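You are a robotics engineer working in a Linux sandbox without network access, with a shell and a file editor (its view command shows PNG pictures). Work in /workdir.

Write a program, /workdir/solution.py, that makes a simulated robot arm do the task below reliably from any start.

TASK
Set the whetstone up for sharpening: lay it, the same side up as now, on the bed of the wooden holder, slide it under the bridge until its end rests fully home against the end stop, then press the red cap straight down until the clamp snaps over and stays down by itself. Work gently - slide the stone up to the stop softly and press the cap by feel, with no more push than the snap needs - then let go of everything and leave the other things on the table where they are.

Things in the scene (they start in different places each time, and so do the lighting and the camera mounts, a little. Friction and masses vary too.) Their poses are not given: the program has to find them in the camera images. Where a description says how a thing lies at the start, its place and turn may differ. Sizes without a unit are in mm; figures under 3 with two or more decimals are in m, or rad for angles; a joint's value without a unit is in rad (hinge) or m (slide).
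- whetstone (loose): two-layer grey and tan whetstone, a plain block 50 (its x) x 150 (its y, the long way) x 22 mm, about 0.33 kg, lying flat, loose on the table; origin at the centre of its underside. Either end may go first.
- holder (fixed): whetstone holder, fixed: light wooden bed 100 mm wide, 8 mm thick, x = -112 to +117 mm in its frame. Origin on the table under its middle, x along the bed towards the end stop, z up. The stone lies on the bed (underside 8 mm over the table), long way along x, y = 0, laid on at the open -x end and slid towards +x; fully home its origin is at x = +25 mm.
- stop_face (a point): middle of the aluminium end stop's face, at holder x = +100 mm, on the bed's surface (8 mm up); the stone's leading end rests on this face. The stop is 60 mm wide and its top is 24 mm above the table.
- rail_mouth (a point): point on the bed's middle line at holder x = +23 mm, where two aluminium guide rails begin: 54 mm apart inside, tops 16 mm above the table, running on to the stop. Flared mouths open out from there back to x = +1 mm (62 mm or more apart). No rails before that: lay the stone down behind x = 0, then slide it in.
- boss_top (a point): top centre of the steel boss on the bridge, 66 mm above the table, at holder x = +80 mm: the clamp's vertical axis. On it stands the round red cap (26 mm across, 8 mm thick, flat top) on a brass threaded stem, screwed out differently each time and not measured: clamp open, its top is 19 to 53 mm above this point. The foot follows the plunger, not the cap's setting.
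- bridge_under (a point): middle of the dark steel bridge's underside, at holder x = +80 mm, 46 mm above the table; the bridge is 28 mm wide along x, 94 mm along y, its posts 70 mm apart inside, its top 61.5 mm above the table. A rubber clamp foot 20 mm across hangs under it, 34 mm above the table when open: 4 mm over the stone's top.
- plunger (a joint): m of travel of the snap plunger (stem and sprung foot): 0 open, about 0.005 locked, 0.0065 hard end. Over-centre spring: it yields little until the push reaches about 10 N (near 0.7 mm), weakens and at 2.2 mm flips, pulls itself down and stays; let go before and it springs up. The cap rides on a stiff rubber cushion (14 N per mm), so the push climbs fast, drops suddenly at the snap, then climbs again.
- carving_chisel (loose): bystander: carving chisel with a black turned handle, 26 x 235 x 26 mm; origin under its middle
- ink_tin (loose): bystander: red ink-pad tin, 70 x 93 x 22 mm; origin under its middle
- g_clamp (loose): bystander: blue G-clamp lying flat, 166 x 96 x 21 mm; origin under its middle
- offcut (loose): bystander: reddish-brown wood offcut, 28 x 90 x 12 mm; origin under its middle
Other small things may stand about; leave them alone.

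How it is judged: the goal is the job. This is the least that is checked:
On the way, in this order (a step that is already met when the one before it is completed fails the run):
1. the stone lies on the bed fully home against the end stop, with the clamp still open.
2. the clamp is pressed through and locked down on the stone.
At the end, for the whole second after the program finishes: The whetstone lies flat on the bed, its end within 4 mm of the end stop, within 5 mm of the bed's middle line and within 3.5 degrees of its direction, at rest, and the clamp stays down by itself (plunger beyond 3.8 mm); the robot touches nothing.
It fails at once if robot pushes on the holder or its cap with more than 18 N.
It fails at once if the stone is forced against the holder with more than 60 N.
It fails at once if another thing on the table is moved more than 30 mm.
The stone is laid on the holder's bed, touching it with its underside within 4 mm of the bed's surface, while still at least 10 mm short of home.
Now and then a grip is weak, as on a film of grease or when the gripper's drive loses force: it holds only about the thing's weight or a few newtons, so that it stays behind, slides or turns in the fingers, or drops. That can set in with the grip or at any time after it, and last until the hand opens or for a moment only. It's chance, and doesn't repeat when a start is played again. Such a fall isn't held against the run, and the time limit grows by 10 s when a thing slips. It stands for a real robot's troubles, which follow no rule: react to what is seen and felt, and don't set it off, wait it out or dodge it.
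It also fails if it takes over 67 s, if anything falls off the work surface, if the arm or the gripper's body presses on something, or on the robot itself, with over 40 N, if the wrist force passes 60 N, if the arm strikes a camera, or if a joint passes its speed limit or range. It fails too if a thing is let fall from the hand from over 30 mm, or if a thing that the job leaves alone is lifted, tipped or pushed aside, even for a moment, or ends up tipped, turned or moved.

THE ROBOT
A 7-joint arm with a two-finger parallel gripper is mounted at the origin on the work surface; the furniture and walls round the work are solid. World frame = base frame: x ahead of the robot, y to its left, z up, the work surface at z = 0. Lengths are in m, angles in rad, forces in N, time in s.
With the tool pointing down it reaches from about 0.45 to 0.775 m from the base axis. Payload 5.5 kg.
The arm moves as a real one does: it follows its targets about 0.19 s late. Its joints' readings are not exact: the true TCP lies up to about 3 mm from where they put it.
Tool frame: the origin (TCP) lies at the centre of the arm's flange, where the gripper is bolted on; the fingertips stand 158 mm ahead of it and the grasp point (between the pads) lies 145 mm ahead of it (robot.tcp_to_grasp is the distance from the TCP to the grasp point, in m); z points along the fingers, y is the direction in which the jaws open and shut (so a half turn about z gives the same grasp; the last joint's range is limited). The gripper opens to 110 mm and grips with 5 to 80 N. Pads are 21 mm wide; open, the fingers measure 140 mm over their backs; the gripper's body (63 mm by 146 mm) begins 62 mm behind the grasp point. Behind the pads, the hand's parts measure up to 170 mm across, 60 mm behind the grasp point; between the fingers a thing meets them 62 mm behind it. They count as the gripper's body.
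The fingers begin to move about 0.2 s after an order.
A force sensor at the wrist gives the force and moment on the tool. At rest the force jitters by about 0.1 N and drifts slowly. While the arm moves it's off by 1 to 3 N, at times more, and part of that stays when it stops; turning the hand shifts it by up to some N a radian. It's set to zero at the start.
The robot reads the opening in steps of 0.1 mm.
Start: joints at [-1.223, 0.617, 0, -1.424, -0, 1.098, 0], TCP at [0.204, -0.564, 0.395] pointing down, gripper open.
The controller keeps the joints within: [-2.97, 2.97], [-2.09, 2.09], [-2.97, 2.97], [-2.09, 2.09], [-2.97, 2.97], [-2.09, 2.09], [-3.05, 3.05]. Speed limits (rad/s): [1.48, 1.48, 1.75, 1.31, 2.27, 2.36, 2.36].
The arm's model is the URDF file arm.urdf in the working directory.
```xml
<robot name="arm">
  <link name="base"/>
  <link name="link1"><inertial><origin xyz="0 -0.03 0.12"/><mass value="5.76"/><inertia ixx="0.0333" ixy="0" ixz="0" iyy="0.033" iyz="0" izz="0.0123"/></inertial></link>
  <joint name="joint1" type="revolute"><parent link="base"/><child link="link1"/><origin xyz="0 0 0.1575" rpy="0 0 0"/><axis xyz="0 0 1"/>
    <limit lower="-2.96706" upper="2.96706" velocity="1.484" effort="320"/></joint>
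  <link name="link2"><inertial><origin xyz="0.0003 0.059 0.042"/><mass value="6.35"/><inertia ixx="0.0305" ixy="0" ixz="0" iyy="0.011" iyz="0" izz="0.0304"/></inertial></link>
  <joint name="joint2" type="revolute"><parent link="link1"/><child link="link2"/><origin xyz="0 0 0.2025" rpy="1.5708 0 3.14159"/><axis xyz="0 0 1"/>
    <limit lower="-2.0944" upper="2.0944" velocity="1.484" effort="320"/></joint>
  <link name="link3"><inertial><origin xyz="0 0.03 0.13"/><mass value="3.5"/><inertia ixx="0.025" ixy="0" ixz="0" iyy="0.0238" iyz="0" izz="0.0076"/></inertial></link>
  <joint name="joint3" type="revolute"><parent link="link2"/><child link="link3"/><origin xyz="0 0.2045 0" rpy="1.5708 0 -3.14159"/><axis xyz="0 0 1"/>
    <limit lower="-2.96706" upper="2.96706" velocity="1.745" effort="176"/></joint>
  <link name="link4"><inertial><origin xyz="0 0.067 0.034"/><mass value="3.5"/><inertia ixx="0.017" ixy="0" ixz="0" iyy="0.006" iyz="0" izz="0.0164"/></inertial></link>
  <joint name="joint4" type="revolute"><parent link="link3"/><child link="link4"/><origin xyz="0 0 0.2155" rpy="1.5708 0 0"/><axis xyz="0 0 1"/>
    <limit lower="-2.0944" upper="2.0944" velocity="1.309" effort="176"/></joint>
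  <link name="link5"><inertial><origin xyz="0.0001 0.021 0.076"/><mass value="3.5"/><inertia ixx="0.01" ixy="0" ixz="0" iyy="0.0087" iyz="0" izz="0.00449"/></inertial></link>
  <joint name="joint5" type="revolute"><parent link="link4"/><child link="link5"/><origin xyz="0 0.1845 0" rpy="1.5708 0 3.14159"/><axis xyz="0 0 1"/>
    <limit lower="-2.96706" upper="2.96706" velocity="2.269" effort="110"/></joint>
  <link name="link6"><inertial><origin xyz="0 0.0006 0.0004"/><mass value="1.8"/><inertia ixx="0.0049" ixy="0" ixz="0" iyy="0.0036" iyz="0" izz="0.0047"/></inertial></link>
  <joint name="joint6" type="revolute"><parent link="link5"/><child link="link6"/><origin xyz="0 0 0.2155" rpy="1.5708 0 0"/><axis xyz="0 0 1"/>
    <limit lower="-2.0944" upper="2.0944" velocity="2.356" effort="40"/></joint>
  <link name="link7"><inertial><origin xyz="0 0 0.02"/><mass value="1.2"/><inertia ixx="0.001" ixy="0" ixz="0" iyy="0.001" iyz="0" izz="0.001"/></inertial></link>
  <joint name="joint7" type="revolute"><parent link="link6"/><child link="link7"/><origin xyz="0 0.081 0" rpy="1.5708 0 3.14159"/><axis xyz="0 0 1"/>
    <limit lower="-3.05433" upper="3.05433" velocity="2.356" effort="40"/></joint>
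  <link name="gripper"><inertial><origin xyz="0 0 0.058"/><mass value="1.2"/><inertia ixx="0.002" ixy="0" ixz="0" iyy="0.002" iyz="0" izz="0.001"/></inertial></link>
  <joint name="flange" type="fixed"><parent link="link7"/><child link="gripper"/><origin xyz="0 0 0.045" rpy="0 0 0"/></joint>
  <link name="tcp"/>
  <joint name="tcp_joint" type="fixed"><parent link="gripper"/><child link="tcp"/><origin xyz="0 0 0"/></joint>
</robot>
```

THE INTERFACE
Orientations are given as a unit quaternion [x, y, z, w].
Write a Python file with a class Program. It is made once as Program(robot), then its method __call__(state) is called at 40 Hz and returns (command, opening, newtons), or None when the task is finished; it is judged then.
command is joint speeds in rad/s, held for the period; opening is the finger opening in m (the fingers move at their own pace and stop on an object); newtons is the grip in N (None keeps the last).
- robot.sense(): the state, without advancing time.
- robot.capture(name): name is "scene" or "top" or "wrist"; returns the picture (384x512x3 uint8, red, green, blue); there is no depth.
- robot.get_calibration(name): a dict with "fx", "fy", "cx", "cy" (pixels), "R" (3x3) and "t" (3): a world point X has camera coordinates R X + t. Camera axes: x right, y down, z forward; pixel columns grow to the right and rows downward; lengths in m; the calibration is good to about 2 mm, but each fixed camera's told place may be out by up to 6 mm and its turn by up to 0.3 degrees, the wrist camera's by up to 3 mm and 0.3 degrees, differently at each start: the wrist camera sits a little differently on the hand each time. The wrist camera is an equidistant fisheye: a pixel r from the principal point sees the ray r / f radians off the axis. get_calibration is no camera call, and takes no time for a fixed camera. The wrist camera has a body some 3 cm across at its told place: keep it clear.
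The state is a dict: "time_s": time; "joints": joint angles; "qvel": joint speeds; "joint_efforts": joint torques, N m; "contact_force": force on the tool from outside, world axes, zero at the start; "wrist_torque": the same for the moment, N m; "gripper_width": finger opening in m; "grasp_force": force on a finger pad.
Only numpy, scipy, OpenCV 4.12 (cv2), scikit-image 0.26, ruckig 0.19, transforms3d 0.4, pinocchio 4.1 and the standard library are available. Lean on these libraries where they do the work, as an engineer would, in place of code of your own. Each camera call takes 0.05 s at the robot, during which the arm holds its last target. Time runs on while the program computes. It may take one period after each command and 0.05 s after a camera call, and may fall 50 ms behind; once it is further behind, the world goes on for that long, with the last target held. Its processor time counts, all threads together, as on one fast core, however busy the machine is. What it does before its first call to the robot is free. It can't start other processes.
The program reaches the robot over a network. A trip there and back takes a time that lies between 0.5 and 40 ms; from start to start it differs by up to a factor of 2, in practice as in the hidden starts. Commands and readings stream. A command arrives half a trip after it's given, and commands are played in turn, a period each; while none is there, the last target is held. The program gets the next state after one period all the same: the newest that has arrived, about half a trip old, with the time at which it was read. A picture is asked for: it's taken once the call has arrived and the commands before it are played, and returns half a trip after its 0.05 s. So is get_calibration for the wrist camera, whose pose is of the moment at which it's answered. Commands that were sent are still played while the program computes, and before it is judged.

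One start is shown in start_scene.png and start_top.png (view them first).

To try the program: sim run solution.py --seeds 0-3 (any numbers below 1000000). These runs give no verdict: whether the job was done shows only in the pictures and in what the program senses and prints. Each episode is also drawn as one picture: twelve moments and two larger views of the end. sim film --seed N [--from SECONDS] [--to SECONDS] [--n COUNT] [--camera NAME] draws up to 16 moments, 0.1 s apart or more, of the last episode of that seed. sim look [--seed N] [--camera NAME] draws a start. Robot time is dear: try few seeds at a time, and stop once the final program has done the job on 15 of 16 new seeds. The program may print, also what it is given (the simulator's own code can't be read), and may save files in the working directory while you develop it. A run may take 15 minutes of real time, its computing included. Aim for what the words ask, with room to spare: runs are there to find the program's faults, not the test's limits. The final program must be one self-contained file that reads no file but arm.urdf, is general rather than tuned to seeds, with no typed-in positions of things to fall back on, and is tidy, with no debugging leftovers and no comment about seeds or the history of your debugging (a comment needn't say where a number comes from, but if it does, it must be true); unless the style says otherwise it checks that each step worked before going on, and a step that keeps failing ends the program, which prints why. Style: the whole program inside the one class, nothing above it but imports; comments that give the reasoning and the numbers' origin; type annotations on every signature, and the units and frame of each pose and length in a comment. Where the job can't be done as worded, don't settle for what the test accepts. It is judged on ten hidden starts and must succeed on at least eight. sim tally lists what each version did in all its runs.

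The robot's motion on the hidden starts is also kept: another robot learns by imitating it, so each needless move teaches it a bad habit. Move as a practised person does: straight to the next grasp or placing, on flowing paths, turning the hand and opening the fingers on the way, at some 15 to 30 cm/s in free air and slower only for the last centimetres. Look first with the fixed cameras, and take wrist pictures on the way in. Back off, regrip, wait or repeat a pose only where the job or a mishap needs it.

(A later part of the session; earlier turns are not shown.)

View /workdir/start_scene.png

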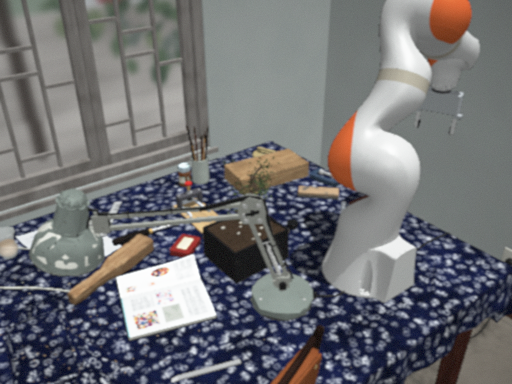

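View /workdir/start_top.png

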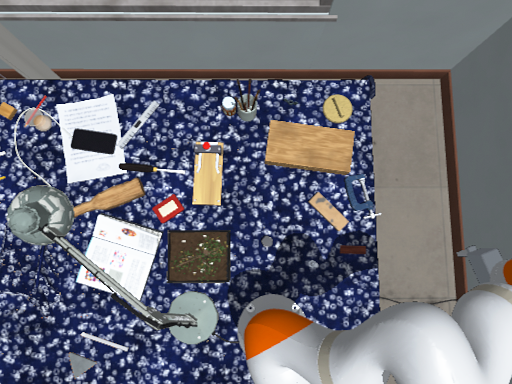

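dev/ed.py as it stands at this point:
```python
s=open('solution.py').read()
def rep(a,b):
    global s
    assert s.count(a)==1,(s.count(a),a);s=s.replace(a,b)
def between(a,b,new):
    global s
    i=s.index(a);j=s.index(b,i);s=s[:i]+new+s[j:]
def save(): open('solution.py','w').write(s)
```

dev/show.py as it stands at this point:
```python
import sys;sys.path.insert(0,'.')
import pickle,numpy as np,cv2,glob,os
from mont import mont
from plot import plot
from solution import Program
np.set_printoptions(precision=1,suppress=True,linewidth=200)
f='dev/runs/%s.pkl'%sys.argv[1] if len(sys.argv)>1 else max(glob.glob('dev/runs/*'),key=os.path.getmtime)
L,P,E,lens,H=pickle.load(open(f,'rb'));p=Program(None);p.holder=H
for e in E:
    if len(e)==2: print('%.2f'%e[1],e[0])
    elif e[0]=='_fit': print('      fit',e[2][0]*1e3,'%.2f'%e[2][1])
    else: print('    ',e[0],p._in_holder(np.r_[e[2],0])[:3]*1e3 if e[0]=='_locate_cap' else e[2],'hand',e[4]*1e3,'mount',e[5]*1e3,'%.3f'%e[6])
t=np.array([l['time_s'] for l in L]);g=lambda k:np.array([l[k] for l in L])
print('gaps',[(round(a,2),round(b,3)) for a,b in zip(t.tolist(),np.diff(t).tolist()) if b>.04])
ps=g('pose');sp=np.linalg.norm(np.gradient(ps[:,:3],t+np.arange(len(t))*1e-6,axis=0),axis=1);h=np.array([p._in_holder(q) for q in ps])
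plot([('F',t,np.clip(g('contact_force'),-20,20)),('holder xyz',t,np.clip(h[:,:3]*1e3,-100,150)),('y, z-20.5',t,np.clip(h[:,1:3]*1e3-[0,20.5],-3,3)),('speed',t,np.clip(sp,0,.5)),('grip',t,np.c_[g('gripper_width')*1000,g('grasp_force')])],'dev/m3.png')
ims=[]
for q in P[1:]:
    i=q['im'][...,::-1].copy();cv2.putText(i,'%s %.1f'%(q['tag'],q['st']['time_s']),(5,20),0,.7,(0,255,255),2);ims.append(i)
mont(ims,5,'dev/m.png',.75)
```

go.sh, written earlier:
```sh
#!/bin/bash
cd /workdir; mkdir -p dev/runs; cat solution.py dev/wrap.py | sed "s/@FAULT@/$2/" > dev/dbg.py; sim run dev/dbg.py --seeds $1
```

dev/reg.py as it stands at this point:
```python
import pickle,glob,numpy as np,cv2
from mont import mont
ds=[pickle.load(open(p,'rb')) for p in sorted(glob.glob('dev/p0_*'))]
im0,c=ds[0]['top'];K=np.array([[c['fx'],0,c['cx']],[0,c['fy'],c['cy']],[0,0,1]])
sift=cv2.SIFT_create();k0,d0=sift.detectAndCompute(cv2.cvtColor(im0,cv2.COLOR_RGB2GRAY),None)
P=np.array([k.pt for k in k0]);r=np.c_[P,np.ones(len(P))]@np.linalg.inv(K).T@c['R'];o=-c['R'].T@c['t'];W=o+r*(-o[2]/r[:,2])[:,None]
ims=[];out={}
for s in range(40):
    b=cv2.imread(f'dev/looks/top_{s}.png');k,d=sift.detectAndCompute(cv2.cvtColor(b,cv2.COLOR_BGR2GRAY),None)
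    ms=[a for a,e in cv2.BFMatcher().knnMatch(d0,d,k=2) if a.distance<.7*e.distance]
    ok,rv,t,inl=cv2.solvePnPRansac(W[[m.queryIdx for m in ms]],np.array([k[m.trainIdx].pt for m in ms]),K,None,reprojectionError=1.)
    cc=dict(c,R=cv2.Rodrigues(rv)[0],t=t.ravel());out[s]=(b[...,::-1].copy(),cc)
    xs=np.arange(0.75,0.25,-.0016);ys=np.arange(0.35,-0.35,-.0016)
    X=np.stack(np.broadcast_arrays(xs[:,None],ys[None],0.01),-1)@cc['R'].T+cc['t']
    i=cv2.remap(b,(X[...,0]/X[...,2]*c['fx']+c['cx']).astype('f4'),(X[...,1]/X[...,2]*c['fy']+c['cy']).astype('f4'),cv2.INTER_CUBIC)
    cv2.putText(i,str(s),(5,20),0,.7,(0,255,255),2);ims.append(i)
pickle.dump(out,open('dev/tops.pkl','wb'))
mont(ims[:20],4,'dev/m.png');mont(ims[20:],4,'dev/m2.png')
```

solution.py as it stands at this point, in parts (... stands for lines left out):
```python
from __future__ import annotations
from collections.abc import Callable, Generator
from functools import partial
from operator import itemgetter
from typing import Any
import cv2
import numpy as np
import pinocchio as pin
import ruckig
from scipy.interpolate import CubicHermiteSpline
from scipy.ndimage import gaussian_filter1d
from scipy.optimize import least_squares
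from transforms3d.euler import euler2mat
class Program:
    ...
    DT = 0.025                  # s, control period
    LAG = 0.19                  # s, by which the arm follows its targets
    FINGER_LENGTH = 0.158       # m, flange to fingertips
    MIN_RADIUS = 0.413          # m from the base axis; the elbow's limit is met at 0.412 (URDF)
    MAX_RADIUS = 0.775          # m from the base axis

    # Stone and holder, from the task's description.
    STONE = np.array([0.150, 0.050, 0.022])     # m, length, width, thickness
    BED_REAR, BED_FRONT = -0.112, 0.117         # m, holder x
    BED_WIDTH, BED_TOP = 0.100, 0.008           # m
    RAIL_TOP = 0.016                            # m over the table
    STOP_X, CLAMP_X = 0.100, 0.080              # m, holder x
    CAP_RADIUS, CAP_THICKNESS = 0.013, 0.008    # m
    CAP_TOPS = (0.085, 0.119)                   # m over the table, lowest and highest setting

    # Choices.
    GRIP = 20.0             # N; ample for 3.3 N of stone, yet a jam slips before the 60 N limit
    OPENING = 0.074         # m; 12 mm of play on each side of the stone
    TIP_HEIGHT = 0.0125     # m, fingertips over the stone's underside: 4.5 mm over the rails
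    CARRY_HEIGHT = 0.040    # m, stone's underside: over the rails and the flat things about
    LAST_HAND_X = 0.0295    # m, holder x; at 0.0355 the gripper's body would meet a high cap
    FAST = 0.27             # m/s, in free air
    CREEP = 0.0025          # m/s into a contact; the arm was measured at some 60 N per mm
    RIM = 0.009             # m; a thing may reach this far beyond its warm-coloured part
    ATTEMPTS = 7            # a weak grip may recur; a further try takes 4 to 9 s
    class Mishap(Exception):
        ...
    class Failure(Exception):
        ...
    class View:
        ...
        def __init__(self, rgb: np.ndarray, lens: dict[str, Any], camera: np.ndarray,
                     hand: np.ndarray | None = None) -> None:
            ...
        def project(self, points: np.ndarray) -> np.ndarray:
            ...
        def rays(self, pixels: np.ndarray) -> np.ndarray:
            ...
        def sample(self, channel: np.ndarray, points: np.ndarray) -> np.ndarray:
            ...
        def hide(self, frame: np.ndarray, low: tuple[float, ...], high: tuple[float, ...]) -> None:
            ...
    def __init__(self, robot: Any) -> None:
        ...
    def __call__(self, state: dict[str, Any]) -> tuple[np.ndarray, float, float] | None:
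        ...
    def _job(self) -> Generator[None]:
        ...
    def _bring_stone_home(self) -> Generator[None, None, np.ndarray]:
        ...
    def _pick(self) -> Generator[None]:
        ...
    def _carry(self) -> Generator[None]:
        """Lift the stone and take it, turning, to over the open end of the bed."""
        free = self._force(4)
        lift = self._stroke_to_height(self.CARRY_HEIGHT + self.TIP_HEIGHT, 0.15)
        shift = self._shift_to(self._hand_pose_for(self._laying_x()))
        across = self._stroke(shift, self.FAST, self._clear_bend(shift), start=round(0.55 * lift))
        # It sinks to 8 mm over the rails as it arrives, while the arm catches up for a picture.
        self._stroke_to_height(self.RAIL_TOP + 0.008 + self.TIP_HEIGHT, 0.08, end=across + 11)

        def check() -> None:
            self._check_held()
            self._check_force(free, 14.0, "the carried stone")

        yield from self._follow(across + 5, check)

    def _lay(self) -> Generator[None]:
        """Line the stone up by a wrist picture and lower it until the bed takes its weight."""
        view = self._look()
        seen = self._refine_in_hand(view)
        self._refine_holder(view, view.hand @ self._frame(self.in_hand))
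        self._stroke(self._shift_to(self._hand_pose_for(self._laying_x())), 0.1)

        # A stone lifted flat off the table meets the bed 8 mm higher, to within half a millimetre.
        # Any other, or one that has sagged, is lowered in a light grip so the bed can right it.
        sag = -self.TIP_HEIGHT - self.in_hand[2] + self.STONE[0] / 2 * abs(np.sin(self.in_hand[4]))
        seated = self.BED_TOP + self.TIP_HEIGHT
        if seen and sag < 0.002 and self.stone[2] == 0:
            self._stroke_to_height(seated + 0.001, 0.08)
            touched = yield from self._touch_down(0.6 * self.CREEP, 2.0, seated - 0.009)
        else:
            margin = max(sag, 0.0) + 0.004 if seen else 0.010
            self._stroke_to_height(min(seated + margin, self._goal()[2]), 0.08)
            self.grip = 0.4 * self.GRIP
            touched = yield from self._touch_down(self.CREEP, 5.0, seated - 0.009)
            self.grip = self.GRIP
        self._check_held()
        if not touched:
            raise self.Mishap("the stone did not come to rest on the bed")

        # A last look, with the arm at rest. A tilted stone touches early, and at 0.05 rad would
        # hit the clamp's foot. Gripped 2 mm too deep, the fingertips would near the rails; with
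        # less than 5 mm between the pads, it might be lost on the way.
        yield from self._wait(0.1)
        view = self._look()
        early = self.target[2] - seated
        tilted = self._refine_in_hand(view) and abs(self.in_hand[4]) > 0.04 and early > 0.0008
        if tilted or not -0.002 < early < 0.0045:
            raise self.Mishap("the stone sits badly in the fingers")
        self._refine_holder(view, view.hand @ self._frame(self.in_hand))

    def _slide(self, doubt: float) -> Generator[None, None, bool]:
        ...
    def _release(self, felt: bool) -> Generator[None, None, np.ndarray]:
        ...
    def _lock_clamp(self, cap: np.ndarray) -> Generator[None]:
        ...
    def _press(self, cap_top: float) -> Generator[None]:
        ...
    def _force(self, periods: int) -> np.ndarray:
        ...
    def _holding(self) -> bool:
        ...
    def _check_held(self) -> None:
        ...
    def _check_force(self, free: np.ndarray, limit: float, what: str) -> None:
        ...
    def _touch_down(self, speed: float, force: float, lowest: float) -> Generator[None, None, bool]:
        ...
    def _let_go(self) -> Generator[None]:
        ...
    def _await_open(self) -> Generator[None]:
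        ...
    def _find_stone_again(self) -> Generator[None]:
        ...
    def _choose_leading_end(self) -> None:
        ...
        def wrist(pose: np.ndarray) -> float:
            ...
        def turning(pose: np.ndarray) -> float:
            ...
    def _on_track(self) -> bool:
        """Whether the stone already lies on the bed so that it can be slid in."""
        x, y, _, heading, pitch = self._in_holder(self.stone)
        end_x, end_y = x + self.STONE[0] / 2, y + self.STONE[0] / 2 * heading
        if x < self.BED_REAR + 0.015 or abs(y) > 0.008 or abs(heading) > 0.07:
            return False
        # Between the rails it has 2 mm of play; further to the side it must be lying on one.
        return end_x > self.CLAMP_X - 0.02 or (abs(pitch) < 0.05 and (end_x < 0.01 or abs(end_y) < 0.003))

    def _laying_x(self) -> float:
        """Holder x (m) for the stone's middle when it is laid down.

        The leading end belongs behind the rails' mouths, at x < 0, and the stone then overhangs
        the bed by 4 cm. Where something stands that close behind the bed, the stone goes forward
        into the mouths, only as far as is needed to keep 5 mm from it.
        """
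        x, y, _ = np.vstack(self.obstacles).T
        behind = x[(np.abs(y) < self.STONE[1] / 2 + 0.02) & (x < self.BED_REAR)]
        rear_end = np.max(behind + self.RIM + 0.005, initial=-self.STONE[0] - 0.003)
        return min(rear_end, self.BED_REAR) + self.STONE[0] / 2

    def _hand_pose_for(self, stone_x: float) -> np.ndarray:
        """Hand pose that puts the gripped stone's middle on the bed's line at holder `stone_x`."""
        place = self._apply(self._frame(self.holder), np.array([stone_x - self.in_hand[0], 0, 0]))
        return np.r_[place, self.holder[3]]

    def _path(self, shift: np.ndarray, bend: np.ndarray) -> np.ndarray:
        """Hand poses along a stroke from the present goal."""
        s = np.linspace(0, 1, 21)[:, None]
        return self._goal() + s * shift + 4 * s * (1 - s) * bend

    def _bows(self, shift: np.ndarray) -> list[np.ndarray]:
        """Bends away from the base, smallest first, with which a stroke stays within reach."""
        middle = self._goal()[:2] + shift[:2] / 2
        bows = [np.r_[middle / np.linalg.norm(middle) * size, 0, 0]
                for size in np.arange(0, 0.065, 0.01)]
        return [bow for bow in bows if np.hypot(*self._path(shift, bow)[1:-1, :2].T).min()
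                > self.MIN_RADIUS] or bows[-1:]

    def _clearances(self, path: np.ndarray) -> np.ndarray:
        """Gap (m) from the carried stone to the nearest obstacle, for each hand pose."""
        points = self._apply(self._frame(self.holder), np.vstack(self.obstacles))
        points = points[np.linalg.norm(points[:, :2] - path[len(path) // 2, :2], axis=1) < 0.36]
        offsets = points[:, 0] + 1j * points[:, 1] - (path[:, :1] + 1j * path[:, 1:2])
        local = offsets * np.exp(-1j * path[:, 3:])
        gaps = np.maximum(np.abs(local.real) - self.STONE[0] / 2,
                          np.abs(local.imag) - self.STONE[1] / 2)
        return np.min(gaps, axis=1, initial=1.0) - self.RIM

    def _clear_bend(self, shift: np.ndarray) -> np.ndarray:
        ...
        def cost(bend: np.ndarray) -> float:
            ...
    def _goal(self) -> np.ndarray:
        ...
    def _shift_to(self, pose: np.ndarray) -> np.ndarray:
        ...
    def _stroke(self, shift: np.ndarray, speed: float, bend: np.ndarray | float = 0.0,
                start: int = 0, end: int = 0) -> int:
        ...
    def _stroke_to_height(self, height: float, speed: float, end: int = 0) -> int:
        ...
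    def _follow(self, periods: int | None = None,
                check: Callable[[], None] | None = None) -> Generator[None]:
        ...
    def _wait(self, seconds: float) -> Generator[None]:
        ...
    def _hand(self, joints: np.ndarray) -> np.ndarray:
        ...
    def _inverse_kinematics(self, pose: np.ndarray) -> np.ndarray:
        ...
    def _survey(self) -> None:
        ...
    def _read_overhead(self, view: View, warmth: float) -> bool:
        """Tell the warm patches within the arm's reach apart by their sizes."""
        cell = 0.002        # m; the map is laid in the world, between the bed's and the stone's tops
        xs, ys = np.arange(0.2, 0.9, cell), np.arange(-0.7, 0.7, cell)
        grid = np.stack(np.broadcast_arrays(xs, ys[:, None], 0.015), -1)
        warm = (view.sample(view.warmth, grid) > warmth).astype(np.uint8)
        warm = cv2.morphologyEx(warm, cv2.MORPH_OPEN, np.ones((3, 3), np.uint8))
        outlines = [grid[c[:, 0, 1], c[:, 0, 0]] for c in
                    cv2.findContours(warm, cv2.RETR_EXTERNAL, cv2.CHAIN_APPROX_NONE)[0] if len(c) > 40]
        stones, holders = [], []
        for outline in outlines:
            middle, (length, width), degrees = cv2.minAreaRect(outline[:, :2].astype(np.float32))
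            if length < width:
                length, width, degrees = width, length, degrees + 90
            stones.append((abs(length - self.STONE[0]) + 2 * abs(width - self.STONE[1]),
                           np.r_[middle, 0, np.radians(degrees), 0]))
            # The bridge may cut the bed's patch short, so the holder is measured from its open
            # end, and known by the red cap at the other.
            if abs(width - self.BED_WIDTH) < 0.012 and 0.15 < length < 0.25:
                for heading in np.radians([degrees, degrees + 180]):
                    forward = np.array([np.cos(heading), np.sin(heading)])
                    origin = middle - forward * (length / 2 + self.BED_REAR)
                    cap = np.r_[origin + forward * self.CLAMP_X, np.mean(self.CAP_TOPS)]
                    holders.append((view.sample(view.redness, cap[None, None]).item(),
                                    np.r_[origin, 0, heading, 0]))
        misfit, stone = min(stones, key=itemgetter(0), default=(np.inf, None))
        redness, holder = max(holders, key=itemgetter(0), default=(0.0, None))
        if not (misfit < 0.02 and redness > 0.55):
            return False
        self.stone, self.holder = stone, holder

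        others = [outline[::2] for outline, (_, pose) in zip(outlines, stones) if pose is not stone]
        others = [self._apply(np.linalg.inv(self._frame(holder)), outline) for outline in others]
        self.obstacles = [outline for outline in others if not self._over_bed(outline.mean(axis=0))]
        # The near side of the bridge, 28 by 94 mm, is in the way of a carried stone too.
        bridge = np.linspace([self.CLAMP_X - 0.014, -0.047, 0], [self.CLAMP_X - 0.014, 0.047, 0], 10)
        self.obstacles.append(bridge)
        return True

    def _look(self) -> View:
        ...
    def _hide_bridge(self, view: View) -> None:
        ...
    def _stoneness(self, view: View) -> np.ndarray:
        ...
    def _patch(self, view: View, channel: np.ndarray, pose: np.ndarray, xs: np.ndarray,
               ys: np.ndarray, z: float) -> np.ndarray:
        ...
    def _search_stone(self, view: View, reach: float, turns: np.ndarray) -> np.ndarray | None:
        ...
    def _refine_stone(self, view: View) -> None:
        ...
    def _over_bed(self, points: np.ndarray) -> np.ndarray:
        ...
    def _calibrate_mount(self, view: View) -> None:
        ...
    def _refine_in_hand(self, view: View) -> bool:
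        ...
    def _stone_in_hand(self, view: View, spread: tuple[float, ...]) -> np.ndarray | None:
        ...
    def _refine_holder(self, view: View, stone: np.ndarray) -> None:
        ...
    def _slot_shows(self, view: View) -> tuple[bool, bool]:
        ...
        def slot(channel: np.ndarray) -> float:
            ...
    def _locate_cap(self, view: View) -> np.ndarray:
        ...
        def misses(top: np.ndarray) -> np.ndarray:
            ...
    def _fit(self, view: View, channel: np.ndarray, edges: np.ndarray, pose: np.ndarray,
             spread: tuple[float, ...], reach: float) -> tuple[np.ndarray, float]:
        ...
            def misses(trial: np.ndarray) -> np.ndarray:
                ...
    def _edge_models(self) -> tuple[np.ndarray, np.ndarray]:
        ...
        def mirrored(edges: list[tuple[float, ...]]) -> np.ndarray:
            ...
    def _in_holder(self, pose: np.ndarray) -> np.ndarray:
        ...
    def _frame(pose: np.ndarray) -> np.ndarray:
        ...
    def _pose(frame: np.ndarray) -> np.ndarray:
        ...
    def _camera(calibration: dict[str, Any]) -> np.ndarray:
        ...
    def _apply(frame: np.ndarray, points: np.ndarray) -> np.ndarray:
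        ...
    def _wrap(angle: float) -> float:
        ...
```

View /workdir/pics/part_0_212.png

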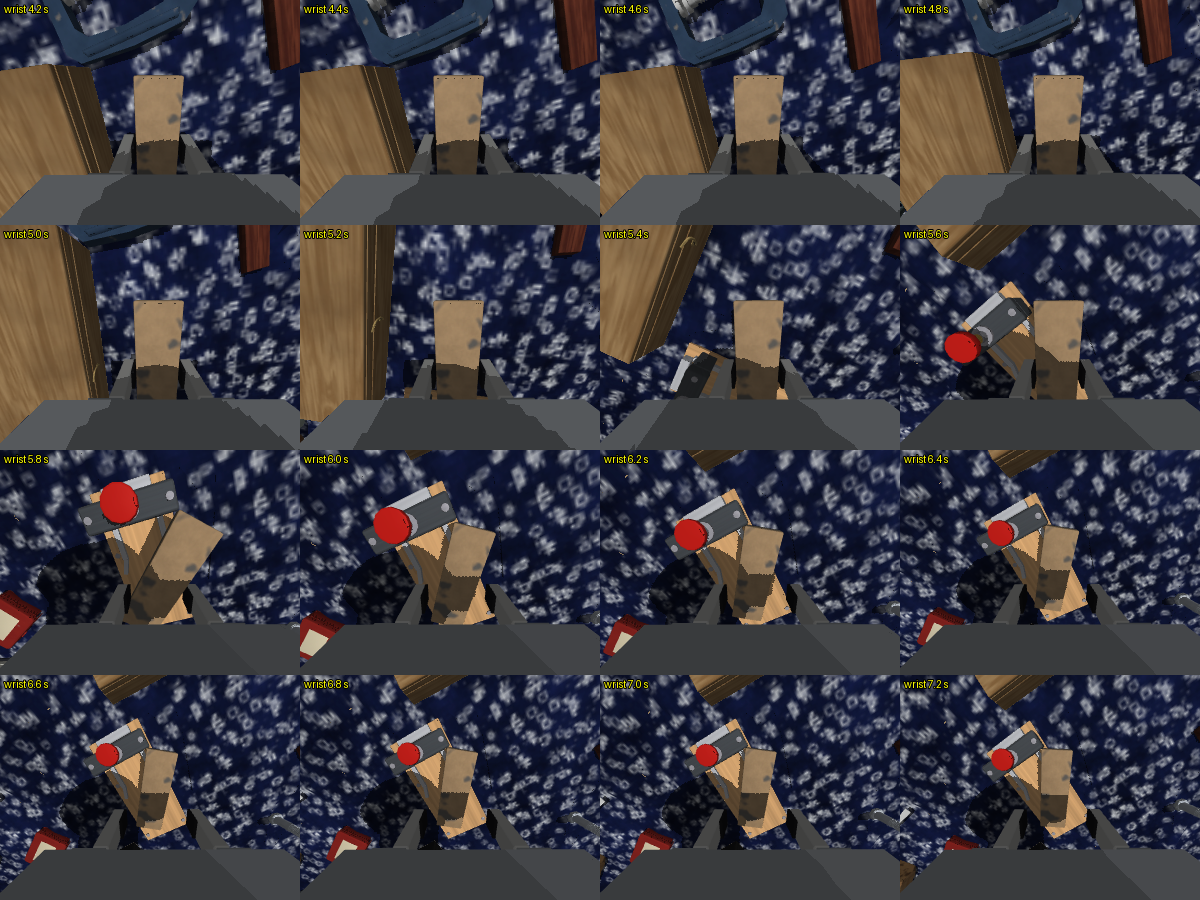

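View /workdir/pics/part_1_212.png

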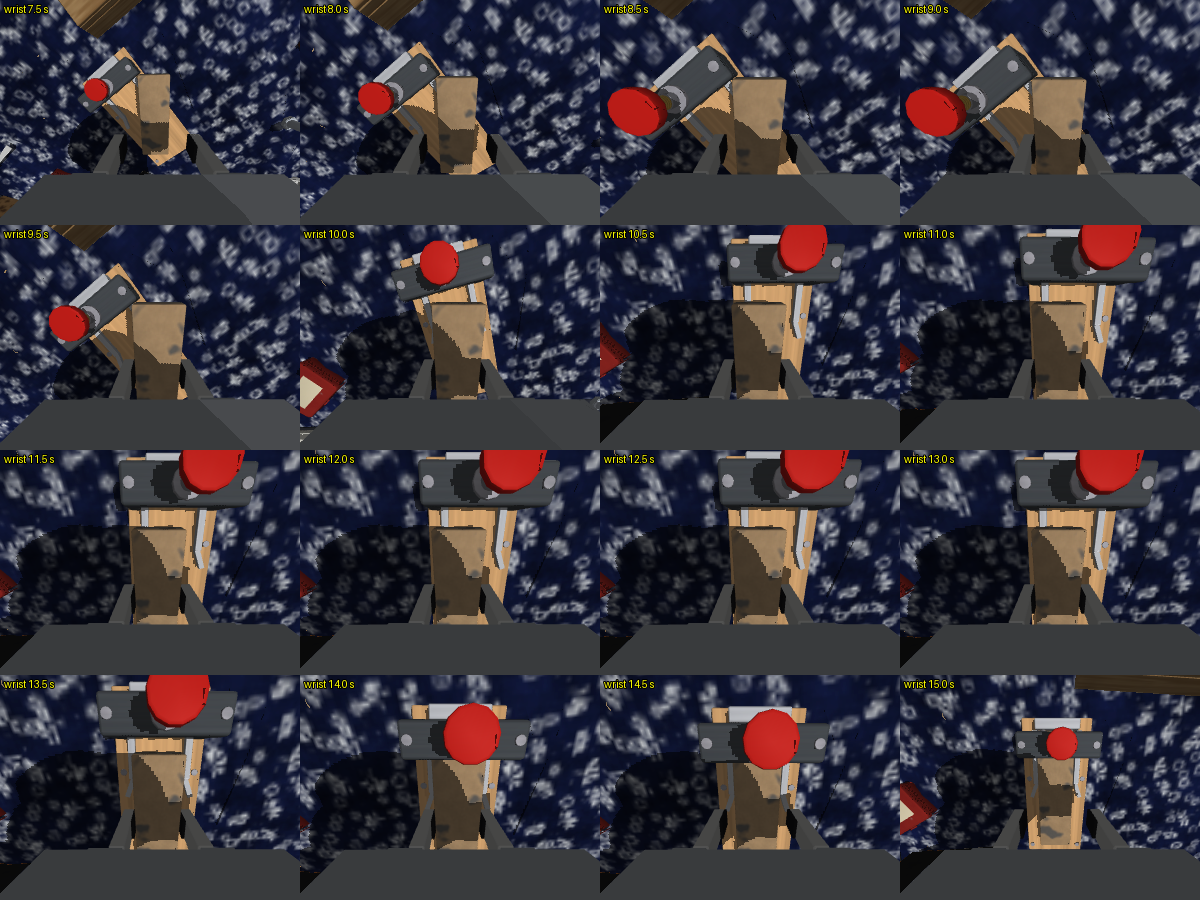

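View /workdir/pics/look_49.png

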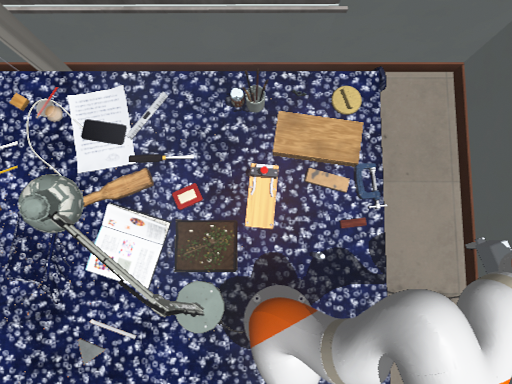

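```bash
cd /workdir; for s in $(seq 40 215); do f=$(sim look --seed $s --camera top | awk '{print $2}'); mv $f dev/looks/top_$s.png; done
sed -i 's/range(40)/range(216)/; /^mont(ims/d' dev/reg.py; python dev/reg.py
cat > dev/stat.py.txt <<'E'
E
python - <<'E'
import sys;sys.path.insert(0,'.')
import pickle,numpy as np
from solution import Program as P
np.set_printoptions(precision=3,suppress=True,linewidth=200)
R=[]
for s,(im,c) in pickle.load(open('dev/tops.pkl','rb')).items():
    p=P(None);v=P.View(im,c,p._camera(c))
    if not any(p._read_overhead(v,w) for w in(.15,.25,.07,.35)): print('FAIL',s);continue
    l=p._hand_pose_for(-.078);R.append([s,*p.holder[:2],p._wrap(p.holder[3]),np.hypot(*p.holder[:2]),np.hypot(*l[:2]),*p.stone[:2],np.hypot(*p.stone[:2]),p.stone[3]%np.pi,p._laying_x()+.075])
R=np.array(R);print(R.min(0),R.max(0),sep='\n');print(R[np.argsort(R[:,5])[:14]]);print(R[np.argsort(R[:,8])[:5]]);print(R[np.argsort(-R[:,10])[:8]]);print((R[:,10]>0).mean())
E
rm dev/stat.py.txt
```

```text
[ 0.     0.425  0.068 -0.206  0.43   0.355  0.338 -0.271  0.413  0.82  -0.003]
[215.      0.595   0.268   0.245   0.621   0.555   0.5     0.026   0.514   2.498   0.038]
[[212.      0.425   0.068  -0.086   0.43    0.355   0.486  -0.165   0.514   1.313  -0.003]
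 [107.      0.477   0.098   0.124   0.487   0.409   0.354  -0.253   0.435   0.824  -0.003]
 [184.      0.474   0.111   0.127   0.487   0.409   0.488  -0.072   0.493   1.373  -0.003]
 [ 50.      0.483   0.105   0.185   0.494   0.416   0.423  -0.067   0.428   1.406  -0.003]
 [ 57.      0.47    0.137  -0.04    0.49    0.417   0.479  -0.116   0.493   1.249   0.026]
 [  4.      0.473   0.146   0.029   0.495   0.42    0.437  -0.016   0.437   2.201   0.024]
 [196.      0.475   0.146   0.116   0.497   0.421   0.443  -0.187   0.481   1.322   0.027]
 [ 12.      0.471   0.146  -0.161   0.494   0.425   0.46   -0.059   0.464   1.462   0.023]
 [ 90.      0.472   0.161   0.      0.499   0.426   0.449  -0.005   0.449   1.545   0.026]
 [ 54.      0.491   0.112   0.188   0.504   0.426   0.459  -0.192   0.497   1.215  -0.003]
 [118.      0.481   0.13   -0.098   0.498   0.426   0.415  -0.035   0.417   1.893   0.013]
 [ 48.      0.488   0.134   0.23    0.506   0.428   0.444  -0.133   0.463   2.335  -0.003]
 [ 76.      0.478   0.162   0.122   0.505   0.429   0.445  -0.05    0.448   1.493   0.021]
 [124.      0.491   0.137   0.135   0.509   0.432   0.46   -0.089   0.469   1.881  -0.003]]
[[162.      0.503   0.153   0.168   0.525   0.448   0.381  -0.159   0.413   1.893  -0.002]
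 [141.      0.565   0.126  -0.122   0.579   0.506   0.394  -0.127   0.414   1.866  -0.003]
 [177.      0.506   0.213   0.021   0.549   0.477   0.351  -0.22    0.414   1.107  -0.003]
 [ 60.      0.507   0.235   0.245   0.559   0.483   0.384  -0.158   0.415   1.077  -0.003]
 [117.      0.549   0.158  -0.042   0.572   0.498   0.408  -0.078   0.416   1.149  -0.003]]
[[158.      0.468   0.262   0.232   0.536   0.461   0.426  -0.107   0.439   1.285   0.038]
 [ 63.      0.47    0.183   0.      0.504   0.433   0.41   -0.067   0.416   1.844   0.034]
 [155.      0.468   0.225   0.088   0.519   0.447   0.403  -0.178   0.441   1.223   0.033]
 [ 82.      0.473   0.251   0.245   0.536   0.46    0.381  -0.184   0.423   1.858   0.032]
 [128.      0.471   0.268  -0.017   0.542   0.477   0.432   0.011   0.432   1.951   0.027]
 [196.      0.475   0.146   0.116   0.497   0.421   0.443  -0.187   0.481   1.322   0.027]
 [189.      0.477   0.251   0.242   0.539   0.463   0.402  -0.133   0.423   1.648   0.026]
 [ 90.      0.472   0.161   0.      0.499   0.426   0.449  -0.005   0.449   1.545   0.026]]
0.2777777777777778
```

```bash
cd /workdir; cat > dev/ed12.py <<'E'
from ed import *
between("        The leading end belongs","    def _hand_pose_for",'''        The leading end belongs behind the rails' mouths, at x < 0, and the stone then overhangs
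        the bed by 4 cm. Where something stands that close behind the bed, or the arm cannot reach
        so near its base, the stone goes forward between the rails, only as far as is needed.
        """
        x, y, _ = np.vstack(self.obstacles).T
        behind = x[(np.abs(y) < self.STONE[1] / 2 + 0.02) & (x < self.BED_REAR)]
        rear_end = np.max(behind + self.RIM + 0.005, initial=-self.STONE[0] - 0.003)   # 5 mm clear
        wanted = min(rear_end, self.BED_REAR) + self.STONE[0] / 2
        base_x, base_y = self._in_holder(np.zeros(4))[:2]
        nearest = base_x + np.sqrt(max(self.MIN_RADIUS ** 2 - base_y ** 2, 0)) + self.in_hand[0]
        # The leading end has to come down at least 3 mm short of the bridge.
        return min(max(wanted, nearest), self.BRIDGE_X - 0.003 - self.STONE[0] / 2)

''')
rep('''    STOP_X, CLAMP_X = 0.100, 0.080              # m, holder x
''','''    STOP_X, CLAMP_X = 0.100, 0.080              # m, holder x
    BRIDGE_X = 0.066                            # m, holder x of the bridge's near side
''')
rep("np.linspace([self.CLAMP_X - 0.014, -0.047, 0], [self.CLAMP_X - 0.014, 0.047, 0], 10)","np.linspace([self.BRIDGE_X, -0.047, 0], [self.BRIDGE_X, 0.047, 0], 10)")
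rep("bridge, 28 by 94 mm, is","bridge, 94 mm long, is")
rep("end_x > self.CLAMP_X - 0.02 or","end_x > self.BRIDGE_X or")
between('''        """Bends away from the base''',"    def _clearances",'''        """Bends from or to the base, smallest first, with which a stroke stays within reach."""
        middle = self._goal()[:2] + shift[:2] / 2
        bows = [np.r_[middle / np.linalg.norm(middle) * size, 0, 0]
                for size in sorted(0.01 * np.arange(-3, 7), key=abs)]
        return [bow for bow in bows if np.hypot(*self._path(shift, bow)[1:-1, :2].T).min()
                > self.MIN_RADIUS - 0.001] or bows[-1:]

''')
rep('''        self._stroke(self._shift_to(self._hand_pose_for(self._laying_x())), 0.1)
''','''        # The descent is to outlast the correction, so that the stone is in line at the rails' tops.
        in_line = self._stroke(self._shift_to(self._hand_pose_for(self._laying_x())), 0.1) + 12
''')
rep("self._stroke_to_height(seated + 0.001, 0.08)","self._stroke_to_height(seated + 0.001, 0.08, end=in_line)")
rep("self._goal()[2]), 0.08)","self._goal()[2]), 0.08, end=in_line)")
save()
E
cp solution.py dev/v15.py; python dev/ed12.py; awk 'length>110' solution.py; cat > dev/t_all.py <<'E'
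import sys;sys.path.insert(0,'.')
import pickle,numpy as np,time
from solution import Program as P
np.set_printoptions(precision=3,suppress=True,linewidth=200)
R=[]
for s,(im,c) in pickle.load(open('dev/tops.pkl','rb')).items():
    p=P(None);v=P.View(im,c,p._camera(c));any(p._read_overhead(v,w) for w in(.15,.25,.07,.35))
    p.target=np.array([.204,-.564,.237,-1.223]);p._choose_leading_end();p.target=p.target+p._shift_to(p.stone)
    t=time.process_time();sh=p._shift_to(p._hand_pose_for(p._laying_x()));b=p._clear_bend(sh);t=time.process_time()-t;path=p._path(sh,b)
    u=np.linspace(0,1,101)[:,None];fine=p._goal()+u*sh+4*u*(1-u)*b;cl=p._clearances(fine)+p.RIM
    R.append([s,cl.min()*1e3,cl.argmin(),cl[0]*1e3,cl[-1]*1e3,p._laying_x()*1e3+75,np.hypot(*fine[:,:2].T).min(),b[0],b[3],t*1e3])
R=np.array(R);print(R[np.argsort(R[:,1])[:14]],R[:,6].min(),R[:,9].max())
E
python dev/t_all.py
```

```text
[[212.     -2.599  85.     25.593   8.67   57.33    0.413  -0.01   -0.348   5.181]
 [ 11.      6.84    0.      6.84   26.121  -3.      0.439  -0.02   -0.184   6.258]
 [157.     12.047   0.     12.047  14.467  11.923   0.449   0.     -0.217   5.32 ]
 [101.     13.827   0.     13.827  14.255  17.262   0.45    0.     -0.179   5.357]
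 [ 74.     14.    100.     16.791  14.     22.348   0.442   0.     -0.237   6.059]
 [206.     14.    100.     44.275  14.      4.434   0.44    0.02   -0.213   6.845]
 [ 37.     14.    100.     62.296  14.      4.696   0.448   0.02   -0.343   5.692]
 [ 95.     14.    100.     28.019  14.      8.589   0.459   0.02    0.      5.106]
 [160.     14.    100.     47.991  14.      0.346   0.451   0.02   -0.296   5.04 ]
 [ 57.     14.    100.     32.201  14.     25.941   0.442   0.     -0.371  11.327]
 [ 17.     14.    100.     61.634  14.      0.993   0.416   0.039   0.203   4.521]
 [128.     14.    100.     61.3    14.     27.17    0.432   0.019   0.235   5.679]
 [125.     14.    100.     47.722  14.     24.438   0.455  -0.01   -0.286   5.152]
 [ 39.     14.    100.     41.676  14.     10.984   0.453   0.03    0.      5.141]] 0.4122497248008805 15.063114000000155
```

```bash
cd /workdir; cat > dev/ed13.py <<'E'
from ed import *
between("        lift = self._stroke_to_height(self.CARRY","        def check()",'''        shift = self._shift_to(self._hand_pose_for(self._laying_x()))
        bend = self._clear_bend(shift)
        # Where no low path leaves 5 mm of room, it goes 13 mm higher than the bridge instead.
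        tight = self._clearances(self._path(shift, bend)).min() + self.RIM < 0.005
        lift = self._stroke_to_height((0.075 if tight else self.CARRY_HEIGHT) + self.TIP_HEIGHT, 0.15)
        across = self._stroke(shift, self.FAST, bend, start=round(0.55 * lift))
        # It sinks to 8 mm over the rails as it arrives (after, if tight), and the arm catches up.
        sunk = self._stroke_to_height(self.RAIL_TOP + 0.008 + self.TIP_HEIGHT, 0.08,
                                      end=across + (34 if tight else 11))

''')
rep("self._follow(across + 5, check)","self._follow(sunk - 6, check)")
rep('"""Gap (m) from the carried stone to the nearest obstacle, for each hand pose."""','"""Gap (m) from the carried stone to the nearest obstacle and its rim, for each hand pose."""')
save()
E
python dev/ed13.py; dev/go.sh 212; python dev/sum.py 1; python dev/show.py | head -14
```

View /workdir/dev/m.png

```text
seed 212: ran (16.52 s)
  peaks (forces smoothed over 0.04 s; joint_speed as a share of its limit): {'wrist_N': 6.87, 'joint_speed': 0.79}
  printed:
    Done: the stone is home and the clamp is locked.
    log 0.4306_0.0609
seed 212 drawn, picture: /workdir/pics/film_43_212.png
1 run
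0.4306_0.0609 T15.2 minsup 0.96 shade 0.00 mount[ 79.6   8.6 138.9] pic3-4[-0.2 -0.   0.3] inhand[ 1.1 -8.3 59. ]
      lead 56 lay z 20.2 Fz 7.9 | slide Fz -1.7..2.4 Fxy 2.9 y -0.0 home 26.3 F 6.1 | cap[80.9  0.1 99.2] touch 99.2 peak 5.1 depth 2.6
0.00 _pick
      fit [  491.2  -168.9     0.  -1846.3     0. ] 0.98
     _refine_stone None hand [0. 0. 0. 0. 0.] mount [ 79.6   9.  139.2] 0.000
      fit [  491.2  -170.1     0.3 -1845.7    -0. ] 1.00
     _calibrate_mount None hand [  1.1   0.  -12.5   0.    0. ] mount [ 79.6   8.6 138.9] 0.000
3.96 _carry
6.66 _lay
      fit [409.   67.2  38.4 -94.2  -3.2] 0.96
     _refine_in_hand True hand [  1.1   0.  -12.    0.   -3.4] mount [ 79.6   8.6 138.9] 0.000
      fit [426.7  60.8  -0.7 -95.6  -0. ] 1.00
     _refine_holder None hand [  1.1   0.  -12.    0.   -3.4] mount [ 79.6   8.6 138.9] 0.000
6.72 _touch_down
      fit [408.3  62.6  11.9 -95.6  59.3] 0.98
     _refine_in_hand True hand [ 1.1  0.  -8.3  0.  59. ] mount [ 79.6   8.6 138.9] 0.000
```

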